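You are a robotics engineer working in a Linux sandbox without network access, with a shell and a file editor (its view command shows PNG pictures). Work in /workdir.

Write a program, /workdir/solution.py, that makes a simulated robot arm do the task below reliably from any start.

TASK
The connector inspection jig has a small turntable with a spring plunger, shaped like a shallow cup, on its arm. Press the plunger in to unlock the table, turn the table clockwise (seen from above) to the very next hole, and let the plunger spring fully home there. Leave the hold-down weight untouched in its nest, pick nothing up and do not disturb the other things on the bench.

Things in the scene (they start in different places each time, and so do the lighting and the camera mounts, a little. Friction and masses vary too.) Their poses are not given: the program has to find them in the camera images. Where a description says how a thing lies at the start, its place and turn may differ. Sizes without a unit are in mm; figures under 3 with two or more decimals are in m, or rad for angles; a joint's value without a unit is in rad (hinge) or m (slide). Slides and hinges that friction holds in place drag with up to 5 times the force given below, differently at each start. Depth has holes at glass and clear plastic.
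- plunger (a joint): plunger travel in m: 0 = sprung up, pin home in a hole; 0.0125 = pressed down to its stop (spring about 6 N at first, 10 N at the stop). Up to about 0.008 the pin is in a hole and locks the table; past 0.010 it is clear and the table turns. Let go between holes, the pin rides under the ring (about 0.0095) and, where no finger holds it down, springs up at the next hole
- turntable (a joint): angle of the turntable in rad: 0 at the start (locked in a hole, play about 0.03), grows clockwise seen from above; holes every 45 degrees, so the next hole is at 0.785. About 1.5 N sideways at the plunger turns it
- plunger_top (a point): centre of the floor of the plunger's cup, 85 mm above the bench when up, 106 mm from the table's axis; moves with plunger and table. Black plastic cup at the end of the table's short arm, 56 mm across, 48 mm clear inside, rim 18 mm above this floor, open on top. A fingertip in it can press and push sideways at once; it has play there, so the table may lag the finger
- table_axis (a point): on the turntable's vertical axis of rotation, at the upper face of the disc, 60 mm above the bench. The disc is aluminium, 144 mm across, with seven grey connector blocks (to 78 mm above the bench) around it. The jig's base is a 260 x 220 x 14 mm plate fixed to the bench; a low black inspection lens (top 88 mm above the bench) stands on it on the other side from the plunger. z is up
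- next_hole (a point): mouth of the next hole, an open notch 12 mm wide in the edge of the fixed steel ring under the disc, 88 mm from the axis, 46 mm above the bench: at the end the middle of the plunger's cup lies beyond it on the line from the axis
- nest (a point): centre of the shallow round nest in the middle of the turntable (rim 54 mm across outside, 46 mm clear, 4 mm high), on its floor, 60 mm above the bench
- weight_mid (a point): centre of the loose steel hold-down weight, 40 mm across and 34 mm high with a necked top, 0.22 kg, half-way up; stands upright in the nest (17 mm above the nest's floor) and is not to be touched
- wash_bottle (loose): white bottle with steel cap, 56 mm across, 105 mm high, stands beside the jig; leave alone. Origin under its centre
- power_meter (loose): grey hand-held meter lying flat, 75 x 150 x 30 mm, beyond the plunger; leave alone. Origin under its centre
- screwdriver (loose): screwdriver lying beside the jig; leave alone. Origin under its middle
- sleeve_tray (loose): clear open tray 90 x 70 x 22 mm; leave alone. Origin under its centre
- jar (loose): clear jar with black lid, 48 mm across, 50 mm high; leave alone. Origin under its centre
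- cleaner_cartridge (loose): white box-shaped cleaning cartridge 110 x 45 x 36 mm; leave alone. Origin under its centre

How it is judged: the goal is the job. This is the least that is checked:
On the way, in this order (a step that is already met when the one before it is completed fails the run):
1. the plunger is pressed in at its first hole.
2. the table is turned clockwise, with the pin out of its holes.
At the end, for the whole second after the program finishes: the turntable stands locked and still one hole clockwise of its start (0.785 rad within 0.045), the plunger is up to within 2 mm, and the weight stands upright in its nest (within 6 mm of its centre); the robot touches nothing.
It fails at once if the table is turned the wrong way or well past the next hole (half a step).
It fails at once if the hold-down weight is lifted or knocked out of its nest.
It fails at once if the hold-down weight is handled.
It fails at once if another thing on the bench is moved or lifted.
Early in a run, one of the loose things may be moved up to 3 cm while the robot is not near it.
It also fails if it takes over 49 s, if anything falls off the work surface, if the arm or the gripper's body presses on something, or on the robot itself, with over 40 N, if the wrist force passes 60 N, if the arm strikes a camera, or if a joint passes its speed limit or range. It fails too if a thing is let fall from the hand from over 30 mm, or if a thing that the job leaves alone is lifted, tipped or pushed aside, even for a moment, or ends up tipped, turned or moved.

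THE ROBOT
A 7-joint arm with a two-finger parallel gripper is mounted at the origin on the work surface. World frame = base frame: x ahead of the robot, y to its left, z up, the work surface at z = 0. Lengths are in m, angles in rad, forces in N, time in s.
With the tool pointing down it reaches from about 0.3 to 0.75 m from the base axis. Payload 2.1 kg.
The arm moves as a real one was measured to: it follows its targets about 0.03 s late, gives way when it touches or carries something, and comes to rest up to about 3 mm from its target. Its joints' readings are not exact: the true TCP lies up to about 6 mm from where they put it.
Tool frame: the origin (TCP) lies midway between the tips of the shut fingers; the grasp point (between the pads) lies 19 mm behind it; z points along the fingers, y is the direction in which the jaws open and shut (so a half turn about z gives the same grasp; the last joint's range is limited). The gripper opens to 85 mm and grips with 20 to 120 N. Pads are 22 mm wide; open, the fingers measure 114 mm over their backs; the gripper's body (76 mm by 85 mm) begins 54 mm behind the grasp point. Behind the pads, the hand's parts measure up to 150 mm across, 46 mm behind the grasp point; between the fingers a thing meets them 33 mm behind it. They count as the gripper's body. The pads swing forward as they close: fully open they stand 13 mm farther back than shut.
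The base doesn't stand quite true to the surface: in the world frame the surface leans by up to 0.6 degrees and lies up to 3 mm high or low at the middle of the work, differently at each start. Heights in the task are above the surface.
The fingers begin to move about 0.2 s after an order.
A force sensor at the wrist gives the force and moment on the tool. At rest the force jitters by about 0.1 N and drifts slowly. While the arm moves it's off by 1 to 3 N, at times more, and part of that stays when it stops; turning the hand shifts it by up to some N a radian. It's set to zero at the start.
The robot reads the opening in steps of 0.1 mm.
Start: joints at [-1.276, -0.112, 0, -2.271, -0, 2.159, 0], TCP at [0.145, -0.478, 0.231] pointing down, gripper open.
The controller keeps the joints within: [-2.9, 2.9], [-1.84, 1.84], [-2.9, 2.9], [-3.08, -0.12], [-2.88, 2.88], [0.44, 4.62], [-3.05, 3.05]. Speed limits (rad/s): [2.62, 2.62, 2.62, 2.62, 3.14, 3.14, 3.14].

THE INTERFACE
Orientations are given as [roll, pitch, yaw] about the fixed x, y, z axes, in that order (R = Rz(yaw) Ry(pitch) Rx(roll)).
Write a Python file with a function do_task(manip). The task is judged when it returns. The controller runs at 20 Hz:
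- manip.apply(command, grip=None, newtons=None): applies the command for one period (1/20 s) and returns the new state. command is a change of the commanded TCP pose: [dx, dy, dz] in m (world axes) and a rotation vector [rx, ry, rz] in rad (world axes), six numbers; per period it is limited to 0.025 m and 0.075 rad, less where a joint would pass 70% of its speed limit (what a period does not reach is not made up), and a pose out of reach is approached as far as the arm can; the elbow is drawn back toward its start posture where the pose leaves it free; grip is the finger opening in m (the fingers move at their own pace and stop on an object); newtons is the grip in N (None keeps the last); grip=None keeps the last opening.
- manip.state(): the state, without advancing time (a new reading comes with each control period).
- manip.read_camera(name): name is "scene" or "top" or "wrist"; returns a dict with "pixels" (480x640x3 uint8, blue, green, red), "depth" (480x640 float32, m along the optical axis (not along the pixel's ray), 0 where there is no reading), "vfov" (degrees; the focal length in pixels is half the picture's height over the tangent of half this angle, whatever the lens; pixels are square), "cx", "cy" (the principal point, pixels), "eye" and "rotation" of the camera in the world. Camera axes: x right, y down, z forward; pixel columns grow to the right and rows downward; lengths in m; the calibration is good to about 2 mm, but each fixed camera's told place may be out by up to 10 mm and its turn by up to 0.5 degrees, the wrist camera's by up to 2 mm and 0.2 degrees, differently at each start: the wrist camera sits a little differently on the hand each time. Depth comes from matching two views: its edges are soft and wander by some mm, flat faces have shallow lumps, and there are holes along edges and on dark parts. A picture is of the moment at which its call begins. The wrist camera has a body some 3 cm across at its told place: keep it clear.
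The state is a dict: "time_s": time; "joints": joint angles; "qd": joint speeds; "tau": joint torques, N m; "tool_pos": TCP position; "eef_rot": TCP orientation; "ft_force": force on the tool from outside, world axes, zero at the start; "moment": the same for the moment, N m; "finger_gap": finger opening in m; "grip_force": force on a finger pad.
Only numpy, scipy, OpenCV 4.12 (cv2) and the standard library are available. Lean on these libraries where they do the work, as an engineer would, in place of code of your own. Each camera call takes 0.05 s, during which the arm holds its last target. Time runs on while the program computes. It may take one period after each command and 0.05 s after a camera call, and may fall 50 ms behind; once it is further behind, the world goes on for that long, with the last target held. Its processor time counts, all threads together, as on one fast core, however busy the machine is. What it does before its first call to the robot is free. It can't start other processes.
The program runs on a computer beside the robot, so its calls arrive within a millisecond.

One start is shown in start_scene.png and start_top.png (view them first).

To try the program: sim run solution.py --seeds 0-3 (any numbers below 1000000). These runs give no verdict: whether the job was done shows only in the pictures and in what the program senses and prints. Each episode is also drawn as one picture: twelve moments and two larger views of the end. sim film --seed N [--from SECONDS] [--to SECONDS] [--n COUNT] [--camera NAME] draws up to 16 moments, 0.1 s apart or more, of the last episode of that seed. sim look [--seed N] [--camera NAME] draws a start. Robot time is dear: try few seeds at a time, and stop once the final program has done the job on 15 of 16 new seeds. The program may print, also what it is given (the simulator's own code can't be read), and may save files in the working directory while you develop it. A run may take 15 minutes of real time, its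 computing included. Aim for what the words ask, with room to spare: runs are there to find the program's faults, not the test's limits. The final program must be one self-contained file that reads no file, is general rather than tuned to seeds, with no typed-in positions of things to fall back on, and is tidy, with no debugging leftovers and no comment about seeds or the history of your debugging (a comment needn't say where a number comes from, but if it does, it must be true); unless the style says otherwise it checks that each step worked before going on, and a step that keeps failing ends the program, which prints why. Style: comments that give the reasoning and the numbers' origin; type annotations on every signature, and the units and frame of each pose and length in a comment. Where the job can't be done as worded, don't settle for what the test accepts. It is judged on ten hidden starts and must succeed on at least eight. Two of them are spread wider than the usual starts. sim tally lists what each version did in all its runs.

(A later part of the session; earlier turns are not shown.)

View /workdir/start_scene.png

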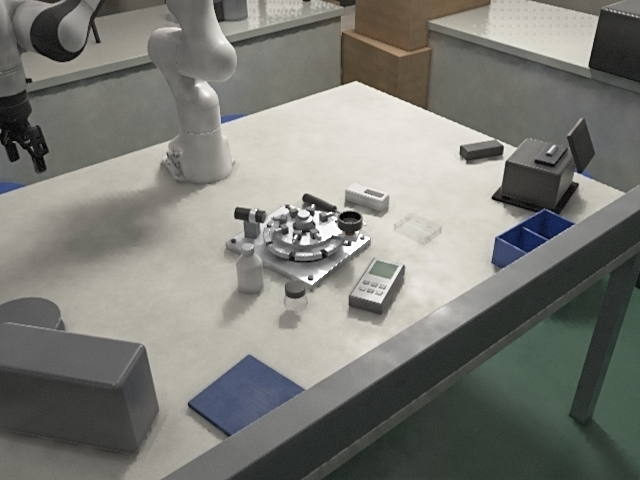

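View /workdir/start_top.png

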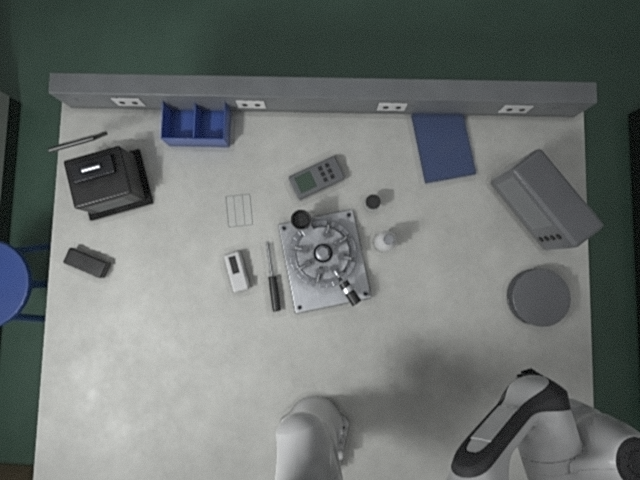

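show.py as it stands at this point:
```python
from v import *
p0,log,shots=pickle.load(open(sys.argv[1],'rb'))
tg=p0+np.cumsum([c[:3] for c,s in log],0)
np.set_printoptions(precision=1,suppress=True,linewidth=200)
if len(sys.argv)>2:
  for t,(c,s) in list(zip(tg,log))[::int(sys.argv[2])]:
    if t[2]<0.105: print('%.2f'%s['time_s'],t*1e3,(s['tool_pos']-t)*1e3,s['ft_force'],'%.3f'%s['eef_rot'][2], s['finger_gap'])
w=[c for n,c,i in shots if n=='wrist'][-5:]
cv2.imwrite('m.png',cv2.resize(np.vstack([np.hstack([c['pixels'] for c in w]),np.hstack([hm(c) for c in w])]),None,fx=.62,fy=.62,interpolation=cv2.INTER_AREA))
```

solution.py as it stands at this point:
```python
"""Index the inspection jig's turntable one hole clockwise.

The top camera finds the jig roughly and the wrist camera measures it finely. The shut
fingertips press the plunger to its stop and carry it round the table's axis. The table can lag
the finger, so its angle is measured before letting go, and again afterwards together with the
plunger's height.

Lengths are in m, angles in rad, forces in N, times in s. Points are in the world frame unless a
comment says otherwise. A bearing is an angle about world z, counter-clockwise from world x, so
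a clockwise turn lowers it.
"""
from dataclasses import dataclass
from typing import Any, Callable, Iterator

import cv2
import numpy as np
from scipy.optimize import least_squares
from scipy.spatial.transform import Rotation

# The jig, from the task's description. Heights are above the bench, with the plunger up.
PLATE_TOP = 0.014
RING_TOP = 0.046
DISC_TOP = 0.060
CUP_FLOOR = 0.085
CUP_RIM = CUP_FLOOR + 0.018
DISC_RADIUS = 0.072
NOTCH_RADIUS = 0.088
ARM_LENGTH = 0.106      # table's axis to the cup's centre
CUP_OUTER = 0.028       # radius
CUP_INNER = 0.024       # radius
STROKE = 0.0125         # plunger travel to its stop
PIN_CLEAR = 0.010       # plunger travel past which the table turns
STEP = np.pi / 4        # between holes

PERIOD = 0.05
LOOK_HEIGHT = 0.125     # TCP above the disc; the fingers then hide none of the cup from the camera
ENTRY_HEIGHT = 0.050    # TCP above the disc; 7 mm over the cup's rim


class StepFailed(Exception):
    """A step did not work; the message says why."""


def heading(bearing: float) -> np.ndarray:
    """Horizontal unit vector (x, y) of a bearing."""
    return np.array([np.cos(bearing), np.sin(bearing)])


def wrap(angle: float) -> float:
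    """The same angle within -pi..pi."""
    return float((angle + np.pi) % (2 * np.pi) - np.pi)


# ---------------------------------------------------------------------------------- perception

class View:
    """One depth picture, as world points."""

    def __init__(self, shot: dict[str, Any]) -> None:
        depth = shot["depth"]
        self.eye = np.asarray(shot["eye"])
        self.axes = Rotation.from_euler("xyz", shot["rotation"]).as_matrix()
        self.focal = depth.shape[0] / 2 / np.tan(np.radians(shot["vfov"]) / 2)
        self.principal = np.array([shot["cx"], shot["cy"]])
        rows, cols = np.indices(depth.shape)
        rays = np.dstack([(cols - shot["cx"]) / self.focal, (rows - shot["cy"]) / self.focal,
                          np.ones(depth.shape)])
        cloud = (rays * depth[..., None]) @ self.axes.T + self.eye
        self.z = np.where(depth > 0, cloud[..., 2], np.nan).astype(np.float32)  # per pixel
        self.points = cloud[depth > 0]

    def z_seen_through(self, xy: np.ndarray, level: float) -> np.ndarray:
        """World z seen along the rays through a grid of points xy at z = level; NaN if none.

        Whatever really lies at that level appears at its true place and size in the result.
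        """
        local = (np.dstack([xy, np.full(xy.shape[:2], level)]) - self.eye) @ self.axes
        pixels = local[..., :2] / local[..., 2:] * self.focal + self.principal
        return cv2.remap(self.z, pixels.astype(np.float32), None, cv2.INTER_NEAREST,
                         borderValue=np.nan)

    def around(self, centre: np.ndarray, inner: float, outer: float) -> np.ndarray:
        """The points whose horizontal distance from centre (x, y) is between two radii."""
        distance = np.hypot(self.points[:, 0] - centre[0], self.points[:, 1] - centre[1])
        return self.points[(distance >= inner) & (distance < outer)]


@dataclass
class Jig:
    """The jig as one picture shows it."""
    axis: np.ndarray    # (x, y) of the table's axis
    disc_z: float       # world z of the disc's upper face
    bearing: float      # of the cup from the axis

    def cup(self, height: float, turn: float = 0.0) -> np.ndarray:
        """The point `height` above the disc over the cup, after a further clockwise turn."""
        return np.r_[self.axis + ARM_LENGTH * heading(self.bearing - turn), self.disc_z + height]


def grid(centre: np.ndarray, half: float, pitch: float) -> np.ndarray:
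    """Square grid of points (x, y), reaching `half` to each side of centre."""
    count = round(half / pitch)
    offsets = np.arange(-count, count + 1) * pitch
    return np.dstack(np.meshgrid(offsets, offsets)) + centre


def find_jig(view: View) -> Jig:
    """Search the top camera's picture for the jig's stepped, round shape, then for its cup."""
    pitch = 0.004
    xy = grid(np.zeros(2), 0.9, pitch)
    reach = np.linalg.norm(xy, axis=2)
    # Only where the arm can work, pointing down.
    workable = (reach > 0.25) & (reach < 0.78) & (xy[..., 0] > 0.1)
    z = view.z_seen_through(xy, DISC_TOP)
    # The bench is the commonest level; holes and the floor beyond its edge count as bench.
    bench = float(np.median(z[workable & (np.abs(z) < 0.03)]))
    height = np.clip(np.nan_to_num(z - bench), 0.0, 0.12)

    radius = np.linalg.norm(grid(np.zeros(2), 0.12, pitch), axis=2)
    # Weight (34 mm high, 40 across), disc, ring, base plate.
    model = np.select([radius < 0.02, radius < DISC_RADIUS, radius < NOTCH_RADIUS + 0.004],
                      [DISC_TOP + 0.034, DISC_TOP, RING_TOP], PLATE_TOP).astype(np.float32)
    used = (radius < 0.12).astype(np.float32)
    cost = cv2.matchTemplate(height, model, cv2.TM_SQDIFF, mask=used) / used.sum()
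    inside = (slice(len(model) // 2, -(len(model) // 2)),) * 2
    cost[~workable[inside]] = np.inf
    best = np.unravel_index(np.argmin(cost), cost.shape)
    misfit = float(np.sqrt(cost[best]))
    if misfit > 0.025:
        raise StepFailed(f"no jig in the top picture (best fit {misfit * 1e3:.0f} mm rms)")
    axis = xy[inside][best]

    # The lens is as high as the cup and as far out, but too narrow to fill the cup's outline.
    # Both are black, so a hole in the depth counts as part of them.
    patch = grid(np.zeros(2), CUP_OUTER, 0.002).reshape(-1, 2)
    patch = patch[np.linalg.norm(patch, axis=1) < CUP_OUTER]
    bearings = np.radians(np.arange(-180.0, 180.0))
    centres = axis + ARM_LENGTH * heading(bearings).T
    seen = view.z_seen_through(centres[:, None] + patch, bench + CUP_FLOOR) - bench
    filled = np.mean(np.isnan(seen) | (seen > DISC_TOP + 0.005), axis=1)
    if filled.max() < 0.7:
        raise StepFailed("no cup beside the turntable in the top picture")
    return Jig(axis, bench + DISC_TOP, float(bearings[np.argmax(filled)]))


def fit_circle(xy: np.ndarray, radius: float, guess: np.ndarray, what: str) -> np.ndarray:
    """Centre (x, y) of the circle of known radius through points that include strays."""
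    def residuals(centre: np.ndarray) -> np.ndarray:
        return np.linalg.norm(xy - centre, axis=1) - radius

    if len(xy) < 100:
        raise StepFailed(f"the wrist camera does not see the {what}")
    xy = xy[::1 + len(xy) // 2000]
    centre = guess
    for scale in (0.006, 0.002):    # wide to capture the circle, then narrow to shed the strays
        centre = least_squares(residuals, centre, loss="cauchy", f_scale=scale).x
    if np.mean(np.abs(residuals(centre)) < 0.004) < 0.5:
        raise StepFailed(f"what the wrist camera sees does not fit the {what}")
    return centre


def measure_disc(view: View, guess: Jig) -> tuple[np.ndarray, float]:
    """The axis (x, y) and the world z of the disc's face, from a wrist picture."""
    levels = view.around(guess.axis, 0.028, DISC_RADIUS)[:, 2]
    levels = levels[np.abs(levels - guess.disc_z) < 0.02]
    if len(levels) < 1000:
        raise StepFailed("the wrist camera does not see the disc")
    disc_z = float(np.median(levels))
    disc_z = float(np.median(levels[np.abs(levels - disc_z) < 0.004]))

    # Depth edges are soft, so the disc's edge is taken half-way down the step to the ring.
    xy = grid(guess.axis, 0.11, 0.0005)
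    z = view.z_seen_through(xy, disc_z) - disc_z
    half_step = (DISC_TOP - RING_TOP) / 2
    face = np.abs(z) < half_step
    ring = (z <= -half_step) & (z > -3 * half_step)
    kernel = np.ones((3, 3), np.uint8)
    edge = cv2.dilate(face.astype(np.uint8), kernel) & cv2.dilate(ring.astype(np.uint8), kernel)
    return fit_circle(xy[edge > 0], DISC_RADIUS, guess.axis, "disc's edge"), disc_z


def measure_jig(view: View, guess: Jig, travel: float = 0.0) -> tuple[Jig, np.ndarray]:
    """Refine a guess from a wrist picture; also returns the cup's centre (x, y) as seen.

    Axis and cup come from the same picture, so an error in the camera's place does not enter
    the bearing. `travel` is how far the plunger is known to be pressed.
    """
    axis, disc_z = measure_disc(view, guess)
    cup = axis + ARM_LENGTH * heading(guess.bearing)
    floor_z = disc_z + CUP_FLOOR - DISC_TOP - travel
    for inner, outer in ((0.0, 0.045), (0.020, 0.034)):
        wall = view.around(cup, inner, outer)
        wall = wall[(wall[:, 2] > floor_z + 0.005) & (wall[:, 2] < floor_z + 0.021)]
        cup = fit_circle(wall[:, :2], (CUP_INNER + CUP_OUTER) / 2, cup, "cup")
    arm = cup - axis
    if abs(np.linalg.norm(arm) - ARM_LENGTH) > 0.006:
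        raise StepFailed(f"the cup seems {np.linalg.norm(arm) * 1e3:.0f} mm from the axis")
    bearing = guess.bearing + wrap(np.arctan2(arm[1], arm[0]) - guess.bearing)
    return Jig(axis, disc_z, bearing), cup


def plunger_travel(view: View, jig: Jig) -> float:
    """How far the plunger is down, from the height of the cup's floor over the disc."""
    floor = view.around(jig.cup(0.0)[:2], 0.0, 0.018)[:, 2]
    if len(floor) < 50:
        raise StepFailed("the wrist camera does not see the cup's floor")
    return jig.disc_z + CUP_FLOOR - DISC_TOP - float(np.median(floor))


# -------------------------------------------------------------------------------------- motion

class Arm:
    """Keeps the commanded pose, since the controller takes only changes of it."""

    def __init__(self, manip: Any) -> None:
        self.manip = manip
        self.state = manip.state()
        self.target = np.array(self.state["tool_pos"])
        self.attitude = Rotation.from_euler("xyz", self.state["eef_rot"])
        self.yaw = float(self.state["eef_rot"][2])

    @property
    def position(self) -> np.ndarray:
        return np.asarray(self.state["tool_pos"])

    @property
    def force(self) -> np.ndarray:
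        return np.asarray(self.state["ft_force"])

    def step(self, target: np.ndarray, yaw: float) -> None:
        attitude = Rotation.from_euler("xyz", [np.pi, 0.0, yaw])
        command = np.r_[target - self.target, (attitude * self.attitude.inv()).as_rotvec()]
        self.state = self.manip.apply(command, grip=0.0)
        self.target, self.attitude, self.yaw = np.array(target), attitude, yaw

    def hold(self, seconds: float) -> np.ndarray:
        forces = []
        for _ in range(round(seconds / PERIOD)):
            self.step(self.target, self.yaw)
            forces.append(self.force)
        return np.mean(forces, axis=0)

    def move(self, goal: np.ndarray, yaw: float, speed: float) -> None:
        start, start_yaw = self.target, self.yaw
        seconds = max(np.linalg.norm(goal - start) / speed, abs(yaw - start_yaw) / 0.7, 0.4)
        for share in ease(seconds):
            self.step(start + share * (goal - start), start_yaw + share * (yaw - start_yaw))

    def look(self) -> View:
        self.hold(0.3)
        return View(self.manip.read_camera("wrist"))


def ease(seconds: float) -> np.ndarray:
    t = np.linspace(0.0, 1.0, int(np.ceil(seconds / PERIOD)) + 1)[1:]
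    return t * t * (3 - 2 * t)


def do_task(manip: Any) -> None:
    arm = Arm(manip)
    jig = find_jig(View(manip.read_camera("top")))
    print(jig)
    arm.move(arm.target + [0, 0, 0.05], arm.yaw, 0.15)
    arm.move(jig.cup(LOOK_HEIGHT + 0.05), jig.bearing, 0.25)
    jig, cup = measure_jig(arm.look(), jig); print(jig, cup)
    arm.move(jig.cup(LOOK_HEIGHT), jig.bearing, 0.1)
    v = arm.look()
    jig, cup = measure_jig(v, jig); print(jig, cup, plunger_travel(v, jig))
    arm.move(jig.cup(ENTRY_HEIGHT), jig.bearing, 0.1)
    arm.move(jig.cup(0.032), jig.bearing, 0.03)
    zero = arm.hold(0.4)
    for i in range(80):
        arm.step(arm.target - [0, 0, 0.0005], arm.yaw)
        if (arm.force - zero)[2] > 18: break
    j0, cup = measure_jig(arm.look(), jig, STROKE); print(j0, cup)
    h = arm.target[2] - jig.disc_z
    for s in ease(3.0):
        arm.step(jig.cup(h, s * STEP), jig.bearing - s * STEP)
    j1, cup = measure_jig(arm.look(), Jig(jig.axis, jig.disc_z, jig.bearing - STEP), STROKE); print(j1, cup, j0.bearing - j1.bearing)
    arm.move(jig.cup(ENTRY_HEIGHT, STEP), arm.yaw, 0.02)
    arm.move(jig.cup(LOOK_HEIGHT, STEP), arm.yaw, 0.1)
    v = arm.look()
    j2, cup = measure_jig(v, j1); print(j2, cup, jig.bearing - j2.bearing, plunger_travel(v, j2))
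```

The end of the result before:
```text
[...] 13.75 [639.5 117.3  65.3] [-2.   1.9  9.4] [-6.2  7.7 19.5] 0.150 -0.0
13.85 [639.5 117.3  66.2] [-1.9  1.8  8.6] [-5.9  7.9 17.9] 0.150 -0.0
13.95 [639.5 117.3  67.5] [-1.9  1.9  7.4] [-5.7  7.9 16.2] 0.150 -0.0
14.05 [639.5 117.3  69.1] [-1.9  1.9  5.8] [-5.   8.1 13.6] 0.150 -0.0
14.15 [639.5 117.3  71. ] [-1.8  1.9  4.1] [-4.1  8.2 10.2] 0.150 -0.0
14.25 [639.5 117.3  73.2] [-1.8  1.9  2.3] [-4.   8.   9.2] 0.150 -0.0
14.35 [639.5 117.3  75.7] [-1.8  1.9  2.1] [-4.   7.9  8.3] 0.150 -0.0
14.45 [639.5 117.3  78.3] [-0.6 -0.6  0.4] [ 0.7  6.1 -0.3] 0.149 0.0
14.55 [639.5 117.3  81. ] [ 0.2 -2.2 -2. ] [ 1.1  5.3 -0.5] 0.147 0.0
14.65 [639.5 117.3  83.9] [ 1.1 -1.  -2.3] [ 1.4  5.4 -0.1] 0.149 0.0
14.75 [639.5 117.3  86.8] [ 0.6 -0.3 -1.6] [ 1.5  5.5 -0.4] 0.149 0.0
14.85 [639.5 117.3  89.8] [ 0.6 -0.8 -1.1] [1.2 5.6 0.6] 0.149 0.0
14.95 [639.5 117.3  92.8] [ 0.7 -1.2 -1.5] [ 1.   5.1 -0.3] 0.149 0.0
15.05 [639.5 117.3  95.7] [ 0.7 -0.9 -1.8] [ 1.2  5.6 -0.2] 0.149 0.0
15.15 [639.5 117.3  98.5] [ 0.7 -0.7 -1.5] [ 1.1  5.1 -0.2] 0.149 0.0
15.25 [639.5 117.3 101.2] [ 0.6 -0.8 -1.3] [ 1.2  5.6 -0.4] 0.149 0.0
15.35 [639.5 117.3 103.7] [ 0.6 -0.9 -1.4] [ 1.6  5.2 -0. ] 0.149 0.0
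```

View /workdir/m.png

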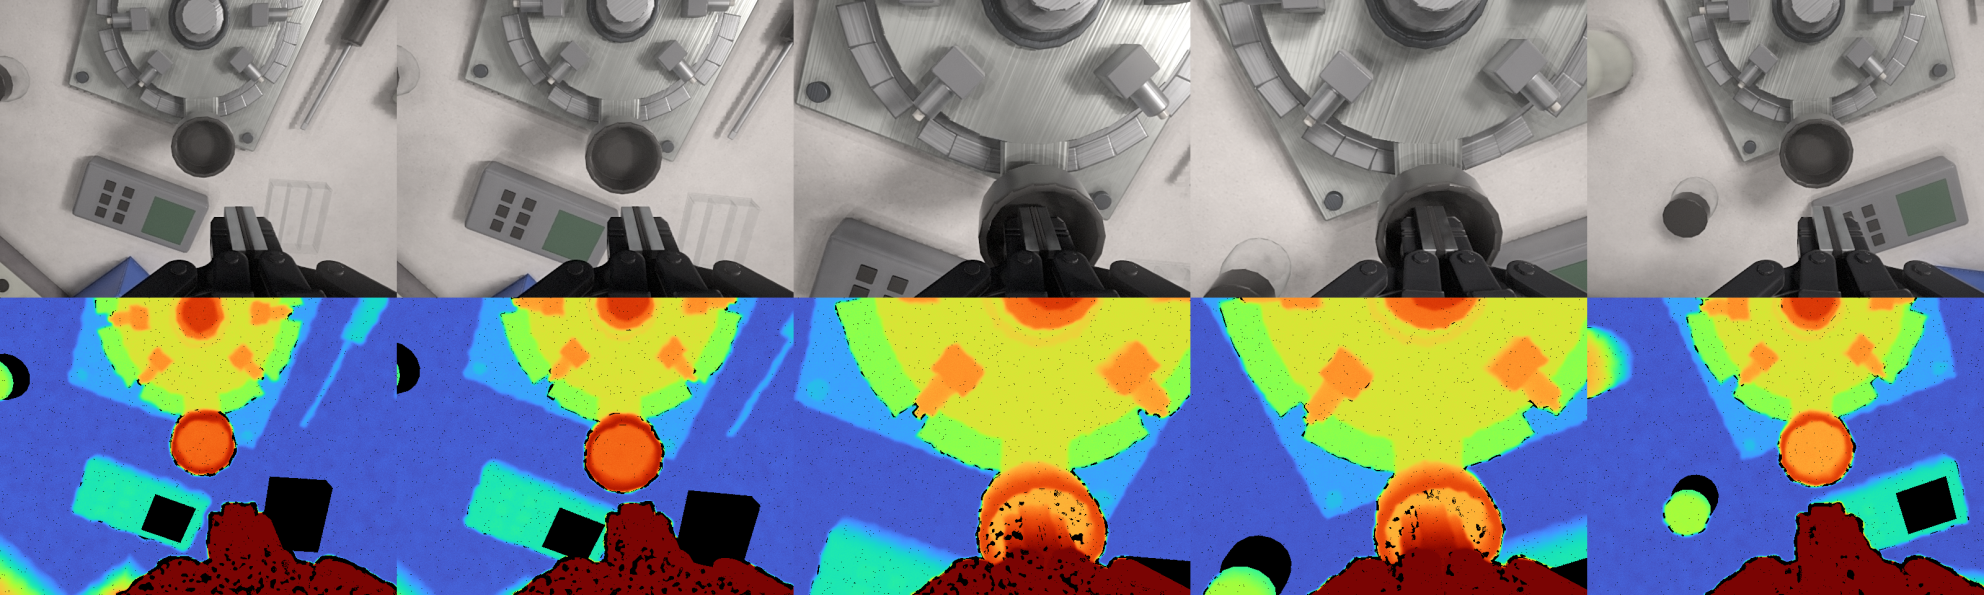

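```bash
cd /workdir; python3 - <<'E'
s=open('solution.py').read()
s=s[:s.index('def measure_jig')]
s=s.replace("from typing import Any, Callable, Iterator","from typing import Any")
s=s.replace("PIN_CLEAR = 0.010       # plunger travel past which the table turns\n","")
s=s.replace("CUP_RIM = CUP_FLOOR + 0.018\n","CUP_DEPTH = 0.018       # floor to rim\n")
a=s.index("PERIOD = 0.05"); b=s.index("class StepFailed")
s=s[:a]+'''PERIOD = 0.05           # of the controller
FLOOR_OVER_DISC = CUP_FLOOR - DISC_TOP
# TCP heights above the disc's face.
LOOK_HEIGHT = 0.135     # the wrist camera sees the whole cup and half the disc past the fingers
ENTRY_HEIGHT = FLOOR_OVER_DISC + CUP_DEPTH + 0.010  # 10 mm over the rim
PRESS_FORCE = 16.0      # the spring's 10 N at the stop, 3 N of sensor error and 3 N to spare
JAM_FORCE = 25.0        # sideways; three times the table's worst drag (5 x 1.5 N)
AIM_TOLERANCE = 0.007   # about a quarter of the pin's 0.03 play in a hole
HOME_ANGLE = 0.045      # what the task allows at the end: angle from the hole,
HOME_TRAVEL = 0.002     # and plunger travel
LAST_START = 34.0       # a further press must begin by then to end within the 49 s allowed


'''+s[b:]
s=s.replace('''    def cup(self, height: float, turn: float = 0.0) -> np.ndarray:
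        """The point `height` above the disc over the cup, after a further clockwise turn."""
        return np.r_[self.axis + ARM_LENGTH * heading(self.bearing - turn), self.disc_z + height]
''','''    def cup(self, height: float) -> np.ndarray:
        """The point (x, y, z) over the cup's centre, `height` above the disc's face."""
        return np.r_[self.axis + ARM_LENGTH * heading(self.bearing), self.disc_z + height]
''')
s=s.replace("    return Jig(axis, bench + DISC_TOP, float(bearings[np.argmax(filled)]))","    # The bench lies closer to z = 0 (some 3 mm) than this camera can tell (10 mm).\n    return Jig(axis, DISC_TOP, float(bearings[np.argmax(filled)]))")
s=s.replace("from dataclasses import dataclass","from dataclasses import dataclass, replace")
s+='''def measure_jig(view: View, guess: Jig, pressed: bool) -> Jig:
    """Refine a guess from a wrist picture; `pressed` if the finger holds the plunger down.

    Axis and cup come from the same picture, so an error in the camera's told place does not
    enter the bearing.
    """
    axis, disc_z = measure_disc(view, guess)
    cup = axis + ARM_LENGTH * heading(guess.bearing)
    floor_z = disc_z + FLOOR_OVER_DISC - (STROKE if pressed else 0.0)
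    # Fit the cup's wall: first all round the guess, then only near the wall, which leaves out
    # the fingertips (up to 18 mm from the centre). The heights run from clear of the floor's
    # depth noise to just over the rim.
    for inner, outer in ((0.0, 0.045), (0.020, 0.034)):
        wall = view.around(cup, inner, outer)
        wall = wall[(wall[:, 2] > floor_z + 0.005) & (wall[:, 2] < floor_z + CUP_DEPTH + 0.003)]
        cup = fit_circle(wall[:, :2], (CUP_INNER + CUP_OUTER) / 2, cup, "cup")
    arm = cup - axis
    if abs(np.linalg.norm(arm) - ARM_LENGTH) > 0.006:
        raise StepFailed(f"the cup seems {np.linalg.norm(arm) * 1e3:.0f} mm from the axis")
    return Jig(axis, disc_z, guess.bearing + wrap(np.arctan2(arm[1], arm[0]) - guess.bearing))


def plunger_travel(view: View, jig: Jig) -> float:
    """How far the plunger is down, from the height of the cup's floor over the disc."""
    heights = view.around(jig.cup(0.0)[:2], 0.0, 0.018)[:, 2] - jig.disc_z
    heights = heights[heights < ENTRY_HEIGHT]   # higher points are the hand's
    if len(heights) < 50:
        raise StepFailed("the wrist camera does not see the cup's floor")
    return FLOOR_OVER_DISC - float(np.median(heights))


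# -------------------------------------------------------------------------------------- motion

def ease(seconds: float) -> np.ndarray:
    """Progress from 0 to 1 at each control period, starting and ending at rest."""
    t = np.linspace(0.0, 1.0, int(np.ceil(seconds / PERIOD)) + 1)[1:]
    return t * t * (3 - 2 * t)


class Arm:
    """Drives the tool, pointing down with shut fingers.

    The controller takes only changes of pose, so the commanded pose is kept here: `target`, the
    TCP (x, y, z), and `yaw`, the bearing of the tool's x axis. The wrist camera sits on the
    tool's -x side, so with the yaw at the cup's bearing it looks down on the disc and the cup.
    """

    def __init__(self, manip: Any) -> None:
        self.manip = manip
        self.state = manip.state()
        self.target = self.position
        self.attitude = Rotation.from_euler("xyz", self.state["eef_rot"])
        self.yaw = float(self.state["eef_rot"][2])

    @property
    def position(self) -> np.ndarray:
        """The TCP (x, y, z) by the joints' readings."""
        return np.array(self.state["tool_pos"])

    @property
    def force(self) -> np.ndarray:
        """Force on the tool, world axes. Its offset wanders, so only its changes are used."""
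        return np.array(self.state["ft_force"])

    def step(self, target: np.ndarray, yaw: float) -> None:
        """Command a pose, close to the last one, for one period."""
        attitude = Rotation.from_euler("xyz", [np.pi, 0.0, yaw])
        command = np.r_[target - self.target, (attitude * self.attitude.inv()).as_rotvec()]
        self.state = self.manip.apply(command, grip=0.0)
        self.target, self.attitude, self.yaw = target, attitude, yaw

    def hold(self, seconds: float) -> np.ndarray:
        """Stand still; returns the mean force meanwhile."""
        forces = []
        for _ in range(round(seconds / PERIOD)):
            self.step(self.target, self.yaw)
            forces.append(self.force)
        return np.mean(forces, axis=0)

    def move(self, goal: np.ndarray, yaw: float, speed: float) -> None:
        """Go in a straight line at a mean `speed` (m/s), turning at no more than 0.7 rad/s."""
        start, start_yaw = self.target, self.yaw
        seconds = max(np.linalg.norm(goal - start) / speed, abs(yaw - start_yaw) / 0.7, 0.3)
        for share in ease(seconds):
            self.step(start + share * (goal - start), start_yaw + share * (yaw - start_yaw))

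    def place(self, goal: np.ndarray, yaw: float, speed: float) -> None:
        """Move through free space, check the arrival and take out what the arm rests short by."""
        self.move(goal, yaw, speed)
        self.hold(0.2)
        miss = goal - self.position
        if np.linalg.norm(miss) > 0.015 or abs(wrap(self.state["eef_rot"][2] - yaw)) > 0.1:
            raise StepFailed(f"the arm does not reach {np.round(goal, 3)} at yaw {yaw:.2f}")
        self.move(self.target + miss, yaw, speed)


# ---------------------------------------------------------------------------------------- task

def observe(arm: Arm, guess: Jig, pressed: bool) -> tuple[Jig, View]:
    """Measure the jig with the wrist camera once the arm is still; up to three pictures."""
    for _ in range(3):
        arm.hold(0.25)
        view = View(arm.manip.read_camera("wrist"))
        try:
            return measure_jig(view, guess, pressed), view
        except StepFailed as failure:
            reason = failure
    raise reason


def inspect(arm: Arm, guess: Jig, speed: float) -> tuple[Jig, float]:
    """Look from over the cup; returns the jig and the plunger's travel."""
    arm.place(guess.cup(LOOK_HEIGHT), guess.bearing, speed)
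    jig, view = observe(arm, guess, pressed=False)
    return jig, plunger_travel(view, jig)


def press(arm: Arm, jig: Jig) -> np.ndarray:
    """Press the plunger to its stop; returns the force reading from before contact."""
    arm.place(jig.cup(ENTRY_HEIGHT), jig.bearing, 0.1)
    unloaded = arm.hold(0.2)
    floor_z = jig.disc_z + FLOOR_OVER_DISC
    stop_z = floor_z - STROKE
    # The arm gives way by about 0.55 mm per N (measured), so the target ends some 9 mm below
    # the stop; twice that bounds the search.
    while arm.target[2] > stop_z - 0.018:
        load = (arm.force - unloaded)[2]
        if load > PRESS_FORCE and (arm.hold(0.15) - unloaded)[2] > PRESS_FORCE - 1.0:
            break
        speed = 0.03 if arm.target[2] > floor_z + 0.006 and load < 4.0 else 0.014
        arm.step(arm.target - [0.0, 0.0, speed * PERIOD], arm.yaw)
    else:
        raise StepFailed("the finger did not meet the plunger's stop")
    # A finger on the rim instead of the floor would stand 18 mm higher.
    if abs(arm.position[2] - stop_z) > 0.007:
        raise StepFailed(f"the finger stopped {(arm.position[2] - stop_z) * 1e3:+.0f} mm from "
                         "the height of the plunger's stop")
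    return unloaded


def swing(arm: Arm, axis: np.ndarray, angle: float, unloaded: np.ndarray) -> None:
    """Carry the pressing finger clockwise by `angle` round the axis (x, y).

    The hand turns with the table, so the fingertips do not twist on the cup's floor.
    """
    pivot = np.r_[axis, 0.0]
    offset, yaw = arm.target - pivot, arm.yaw
    for share in ease(max(abs(angle) / 0.26, 0.5)):     # 3 s for a whole step
        turn = -angle * share
        arm.step(pivot + Rotation.from_euler("z", turn).apply(offset), yaw + turn)
        sideways = np.linalg.norm((arm.force - unloaded)[:2])
        if sideways > JAM_FORCE:
            raise StepFailed(f"the table resists turning with {sideways:.0f} N")


def turn_to(arm: Arm, jig: Jig, goal: float, unloaded: np.ndarray) -> None:
    """Turn the unlocked table until the camera sees the cup at the bearing `goal`.

    The arm gives way and the finger slips, so each swing leaves the table somewhat short: it
    comes to the hole from behind. The finger has under 0.2 rad of play in the cup, which also
    bounds the lag; more than that means that the table is not following.
    """
    seen = jig
    for _ in range(7):
        swing(arm, jig.axis, seen.bearing - goal, unloaded)
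        seen, _ = observe(arm, replace(seen, bearing=goal), pressed=True)
        print("DBG pressed", round(seen.bearing - goal, 4), arm.force - unloaded)
        if abs(seen.bearing - goal) < AIM_TOLERANCE:
            return
        if abs(seen.bearing - goal) > 0.25:
            break
    raise StepFailed(f"the table stays {seen.bearing - goal:+.3f} rad short of the hole")


def release(arm: Arm, jig: Jig) -> None:
    """Rise straight out of the cup, slowly enough for the plunger to follow the finger up."""
    clear = np.r_[arm.target[:2], max(arm.target[2], jig.disc_z + ENTRY_HEIGHT)]
    arm.move(clear, arm.yaw, 0.025)


def index_table(arm: Arm) -> None:
    """The whole job; raises StepFailed if it cannot be done."""
    jig = find_jig(View(arm.manip.read_camera("top")))
    print("DBG top", jig)
    # The top camera can be 20 mm out, so the first look only centres the second.
    jig, _ = inspect(arm, jig, 0.25)
    print("DBG first", jig, _)
    # The plunger starts home, so its travel as read here is this view's depth error.
    jig, travel_at_home = inspect(arm, jig, 0.1)
    print("DBG second", jig, travel_at_home)
    goal = jig.bearing - STEP

    for _ in range(3):
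        try:
            turn_to(arm, jig, goal, press(arm, jig))
        except StepFailed as failure:
            print(f"Letting go to look again: {failure}.")
        release(arm, jig)
        # The hand has turned with the table, so its yaw is the best guess of the bearing.
        jig, travel = inspect(arm, replace(jig, bearing=arm.yaw), 0.1)
        short, travel = jig.bearing - goal, travel - travel_at_home
        print(f"Table turned {STEP - short:.3f} rad, plunger {travel * 1e3:.1f} mm down.")
        if abs(short) < HOME_ANGLE and travel < HOME_TRAVEL:
            return
        if arm.state["time_s"] > LAST_START:
            break
    raise StepFailed("the plunger is not home in the next hole")


def do_task(manip: Any) -> None:
    """Index the table, and say how it went. The hand ends above the cup, touching nothing."""
    try:
        index_table(Arm(manip))
    except StepFailed as failure:
        print(f"Stopped: {failure}.")
    else:
        print("Done: the table is locked one hole clockwise.")
'''
open('solution.py','w').write(s)
E
cat solution.py rec.txt > dev.py; sim run dev.py --seeds 1-4
```

```text
seed 1: ran (18.83 s, 0.08 s of it while the program computed)
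  peaks (forces smoothed over 0.04 s; joint_speed as a share of its limit): {'wrist_N': 20.89, 'joint_speed': 0.26}
  printed:
    DBG top Jig(axis=array([0.516, 0.108]), disc_z=0.06, bearing=0.9075712110370514)
    DBG first Jig(axis=array([0.53466971, 0.10140195]), disc_z=0.06348986149463332, bearing=0.9377469947961729) -5.6545039931868435e-05
    DBG second Jig(axis=array([0.5349287 , 0.10164451]), disc_z=0.06325689709554022, bearing=0.9345081333794761) -0.00013428452335205454
    DBG pressed 0.0575 [-4.4380888   0.3205312  17.97772558]
    DBG pressed 0.0059 [-5.02818323  0.73189288 19.22270936]
    Table turned 0.777 rad, plunger 0.2 mm down.
    Done: the table is locked one hole clockwise.
    rec 38579
seed 2: ran (18.56 s, 0.06 s of it while the program computed)
  peaks (forces smoothed over 0.04 s; joint_speed as a share of its limit): {'wrist_N': 21.03, 'joint_speed': 0.24}
  printed:
    DBG top Jig(axis=array([ 0.532, -0.068]), disc_z=0.06, bearing=-0.12217304763960307)
    DBG first Jig(axis=array([ 0.53193196, -0.07052678]), disc_z=0.06621015659633689, bearing=-0.09774903933415408) -0.00025327923523783824
    DBG second Jig(axis=array([ 0.53172788, -0.0703974 ]), disc_z=0.06621663605898709, bearing=-0.09531150806170091) -0.00030515785419167607
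    DBG pressed 0.0598 [ 0.0587977   3.1551607  16.75442583]
    DBG pressed 0.0055 [ 0.78292395  2.82523594 16.5832797 ]
    Table turned 0.777 rad, plunger 0.4 mm down.
    Done: the table is locked one hole clockwise.
    rec 84252
seed 3: ran (18.47 s, 0.07 s of it while the program computed)
  peaks (forces smoothed over 0.04 s; joint_speed as a share of its limit): {'wrist_N': 20.99, 'joint_speed': 0.23}
  printed:
    DBG top Jig(axis=array([ 0.528, -0.016]), disc_z=0.06, bearing=0.5061454830783556)
    DBG first Jig(axis=array([ 0.53274833, -0.00856505]), disc_z=0.06287798352722399, bearing=0.498820620235092) -0.0011598323954141593
    DBG second Jig(axis=array([ 0.53240781, -0.00876133]), disc_z=0.06281745744715733, bearing=0.5012386444595762) -0.0011430146415433023
    DBG pressed 0.0311 [-5.2816702   3.99327793 18.43212442]
    DBG pressed 0.0042 [-5.05972396  4.46356806 18.278949  ]
    Table turned 0.778 rad, plunger -0.0 mm down.
    Done: the table is locked one hole clockwise.
    rec 48819
seed 4: ran (18.42 s, 0.07 s of it while the program computed)
  peaks (forces smoothed over 0.04 s; joint_speed as a share of its limit): {'wrist_N': 20.11, 'joint_speed': 0.26}
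  printed:
    DBG top Jig(axis=array([ 0.556, -0.028]), disc_z=0.06, bearing=-0.12217304763960307)
    DBG first Jig(axis=array([ 0.56812815, -0.03009255]), disc_z=0.06715346971404904, bearing=-0.10297695626735243) -7.24964657659033e-05
    DBG second Jig(axis=array([ 0.56802099, -0.03014369]), disc_z=0.06706920744683292, bearing=-0.1031656882221395) -8.84041100375349e-05
    DBG pressed 0.0521 [-4.24356453  4.683065   18.06199833]
    DBG pressed 0.0046 [-4.09277242  4.86692765 17.95668293]
    Table turned 0.790 rad, plunger -0.1 mm down.
    Done: the table is locked one hole clockwise.
    rec 31038
seed 1 drawn, picture: /workdir/pics/film_6_1.png
seed 2 drawn, picture: /workdir/pics/film_6_2.png
seed 3 drawn, picture: /workdir/pics/film_6_3.png
seed 4 drawn, picture: /workdir/pics/film_6_4.png
4 run
```

View /workdir/pics/film_6_4.png

```bash
cd /workdir; python3 show.py d/r_31038.pk 2 | awk 'NR<22 || NR>48'
```

View /workdir/m.png

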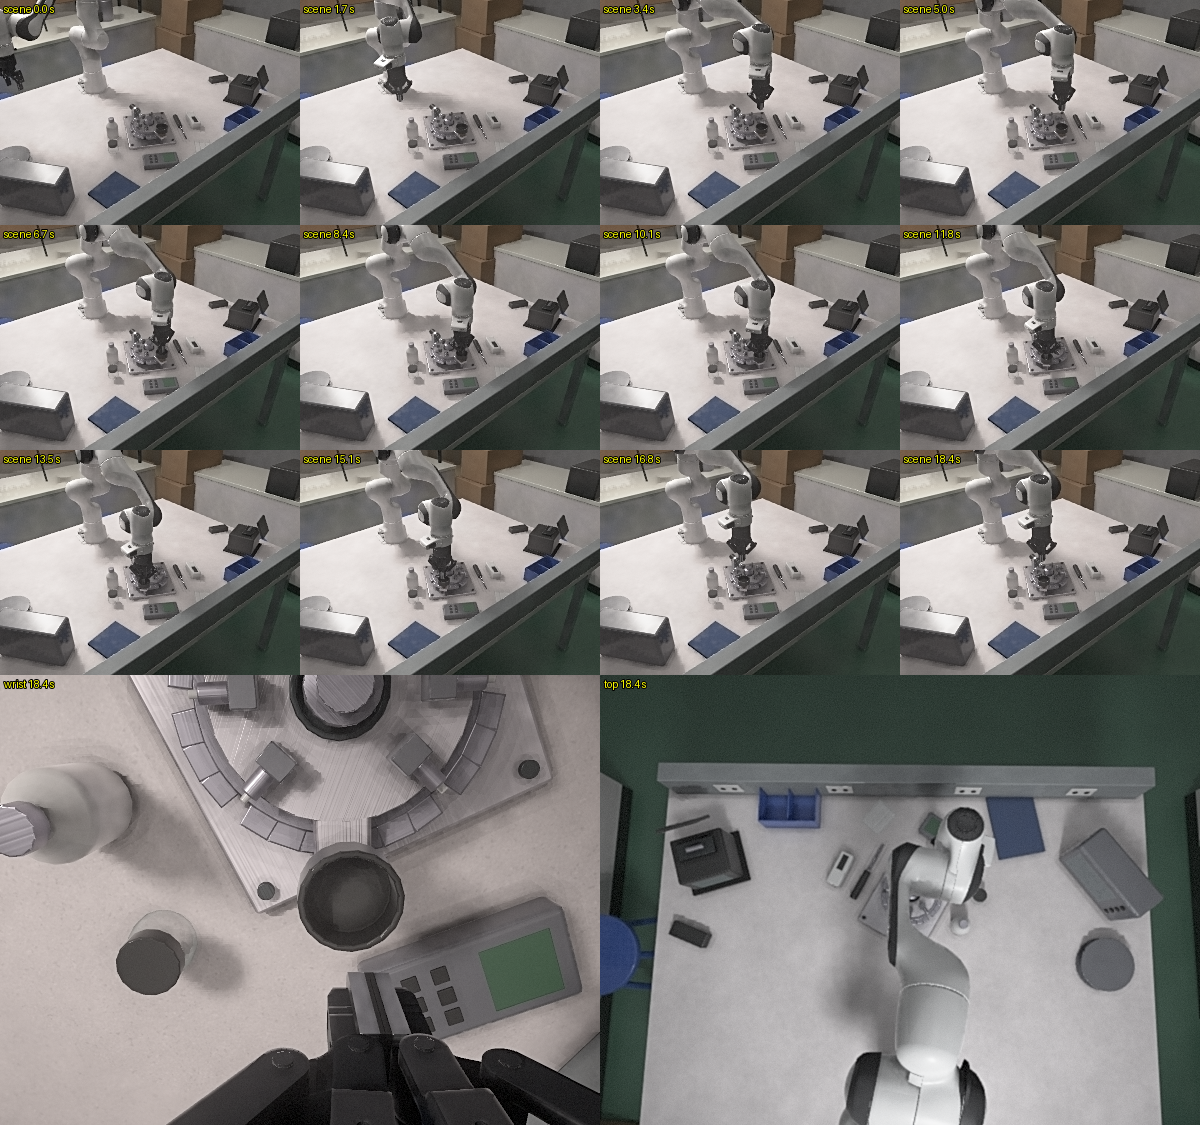

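```text
6.88 [673.  -39.8 103.7] [-0.4 -1.3  1.4] [ 3.4 -1.1 -0.1] -0.105 0.0
6.97 [673.  -39.8 100.7] [-0.5 -1.1  1.5] [ 3.8 -1.5  0.2] -0.105 0.0
7.08 [673.  -39.8  97.7] [-0.5 -1.2  1.2] [ 3.  -1.4  0.1] -0.105 0.0
7.17 [673.  -39.8  96.3] [-0.4 -1.3  0.2] [ 3.2 -1.2 -0.2] -0.105 0.0
7.28 [673.  -39.8  94.9] [-0.3 -1.3  0.7] [ 3.3 -1.2  0.3] -0.105 0.0
7.38 [673.  -39.8  93.5] [-0.4 -1.2  1.4] [ 3.2 -1.2  0.1] -0.105 0.0
7.47 [673.  -39.8  92.1] [-0.5 -1.2  1.2] [ 3.2 -1.   0.3] -0.105 0.0
7.58 [673.  -39.8  90.7] [-0.4 -1.2  0.8] [ 3.1 -1.2  0.2] -0.105 0.0
7.67 [673.  -39.8  89.3] [-0.2 -1.2  2. ] [ 1.9 -1.   4. ] -0.105 0.0
7.78 [673.  -39.8  87.9] [-0.2 -1.2  3.3] [ 1.8 -1.2  4.7] -0.105 0.0
7.88 [673.  -39.8  86.5] [-0.3 -1.2  4.4] [ 2.4 -1.   5.6] -0.105 0.0
7.97 [673.  -39.8  85.1] [-0.3 -1.2  4.4] [ 1.8 -0.8  5.6] -0.105 0.0
8.07 [673.  -39.8  83.7] [-0.3 -1.2  4.2] [ 1.8 -1.2  6. ] -0.105 0.0
8.18 [673.  -39.8  82.3] [-0.3 -1.2  4.5] [ 1.6 -1.3  6.6] -0.105 0.0
8.28 [673.  -39.8  80.9] [-0.3 -1.2  4.9] [ 1.8 -0.7  7.2] -0.105 0.0
8.38 [673.  -39.8  79.5] [-0.3 -1.2  5.1] [ 1.3 -0.8  7.4] -0.105 0.0
8.47 [673.  -39.8  78.1] [-0.3 -1.2  5.1] [ 1.2 -0.8  7.9] -0.105 0.0
8.57 [673.  -39.8  76.7] [-0.3 -1.2  5.4] [ 1.1 -1.2  8. ] -0.105 0.0
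8.68 [673.  -39.8  75.3] [-0.3 -1.2  5.6] [ 1.3 -1.3  8.6] -0.105 0.0
8.78 [673.  -39.8  73.9] [-0.3 -1.2  5.8] [ 1.3 -1.   9.1] -0.105 0.0
8.88 [673.  -39.8  72.5] [-0.3 -1.2  6. ] [-0.  -1.2 14.7] -0.105 0.0
11.68 [ 642.5 -104.7   69. ] [2.4 3.  9.3] [-1.   3.6 17.6] -0.790 -0.0
11.78 [ 640.7 -106.5   69. ] [2.5 2.9 9.3] [-1.2  3.7 17.4] -0.815 -0.0
11.88 [ 639.1 -108.    69. ] [2.5 2.8 9.3] [-2.   3.2 18.2] -0.837 -0.0
11.97 [ 637.7 -109.2   69. ] [2.5 2.8 9.3] [-0.5  3.6 17.8] -0.855 -0.0
12.07 [ 636.6 -110.2   69. ] [2.4 2.6 9.2] [-1.2  3.6 17.8] -0.870 -0.0
12.18 [ 635.8 -110.8   69. ] [2.4 2.5 9.3] [-1.4  3.9 17.9] -0.880 -0.0
12.28 [ 635.4 -111.2   69. ] [2.2 2.3 9.3] [-1.   3.8 17.6] -0.886 -0.0
12.38 [ 635.4 -111.2   69. ] [2.2 2.4 9.3] [-1.1  3.3 17.9] -0.888 -0.0
12.47 [ 635.4 -111.2   69. ] [2.2 2.3 9.3] [-1.1  3.5 18. ] -0.888 -0.0
12.57 [ 635.4 -111.2   69. ] [2.3 2.3 9.3] [-1.   3.5 18. ] -0.888 -0.0
12.72 [ 635.  -111.6   69. ] [2.7 2.7 9.3] [-0.9  3.8 17.8] -0.892 -0.0
12.82 [ 633.9 -112.4   69. ] [3.2 3.  9.3] [-0.7  3.9 17.7] -0.904 -0.0
12.93 [ 632.6 -113.4   69. ] [3.1 2.8 9.3] [-1.1  3.6 18. ] -0.919 -0.0
13.03 [ 631.5 -114.3   69. ] [2.9 2.6 9.3] [-0.9  3.8 17.8] -0.933 -0.0
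13.12 [ 631.1 -114.6   69. ] [2.7 2.5 9.3] [-0.6  3.6 17.4] -0.940 -0.0
13.22 [ 631.1 -114.6   69. ] [2.7 2.4 9.3] [-0.7  3.5 17.7] -0.940 -0.0
13.32 [ 631.1 -114.6   69. ] [2.7 2.4 9.3] [-0.8  3.6 18. ] -0.940 -0.0
13.47 [ 631.1 -114.6   69.1] [2.7 2.4 9.2] [-0.6  3.7 17.7] -0.940 -0.0
13.57 [ 631.1 -114.6   69.8] [2.7 2.4 8.6] [-0.4  3.5 16.4] -0.940 -0.0
13.68 [ 631.1 -114.6   71.1] [2.7 2.4 7.3] [-0.3  3.7 14.4] -0.940 -0.0
13.78 [ 631.1 -114.6   73. ] [2.6 2.2 5.6] [ 0.   3.2 11.1] -0.940 -0.0
13.88 [ 631.1 -114.6   75.3] [2.4 2.  3.5] [0.2 3.1 8.6] -0.941 -0.0
13.97 [ 631.1 -114.6   78.1] [2.4 2.  2.6] [0.1 3.3 8.6] -0.941 -0.0
14.07 [ 631.1 -114.6   81.2] [2.4 2.  2.9] [1.2 3.3 7.2] -0.941 -0.0
14.18 [ 631.1 -114.6   84.5] [2.2 1.9 2.5] [1.2 2.6 6.5] -0.941 -0.0
14.28 [ 631.1 -114.6   88.1] [2.  1.8 1.5] [0.9 2.1 5.2] -0.941 -0.0
14.38 [ 631.1 -114.6   91.8] [1.4 1.1 0.4] [ 0.9 -0.4  0.7] -0.941 -0.0
14.47 [ 631.1 -114.6   95.5] [ 0.2 -1.4 -2.6] [ 0.6 -1.6  0.1] -0.942 0.0
14.57 [ 631.1 -114.6   99.2] [ 0.6 -1.5 -2.9] [ 0.7 -0.9  0.1] -0.942 0.0
14.68 [ 631.1 -114.6  102.8] [ 0.6 -0.3 -1.4] [ 0.5 -0.1  0. ] -0.941 0.0
```

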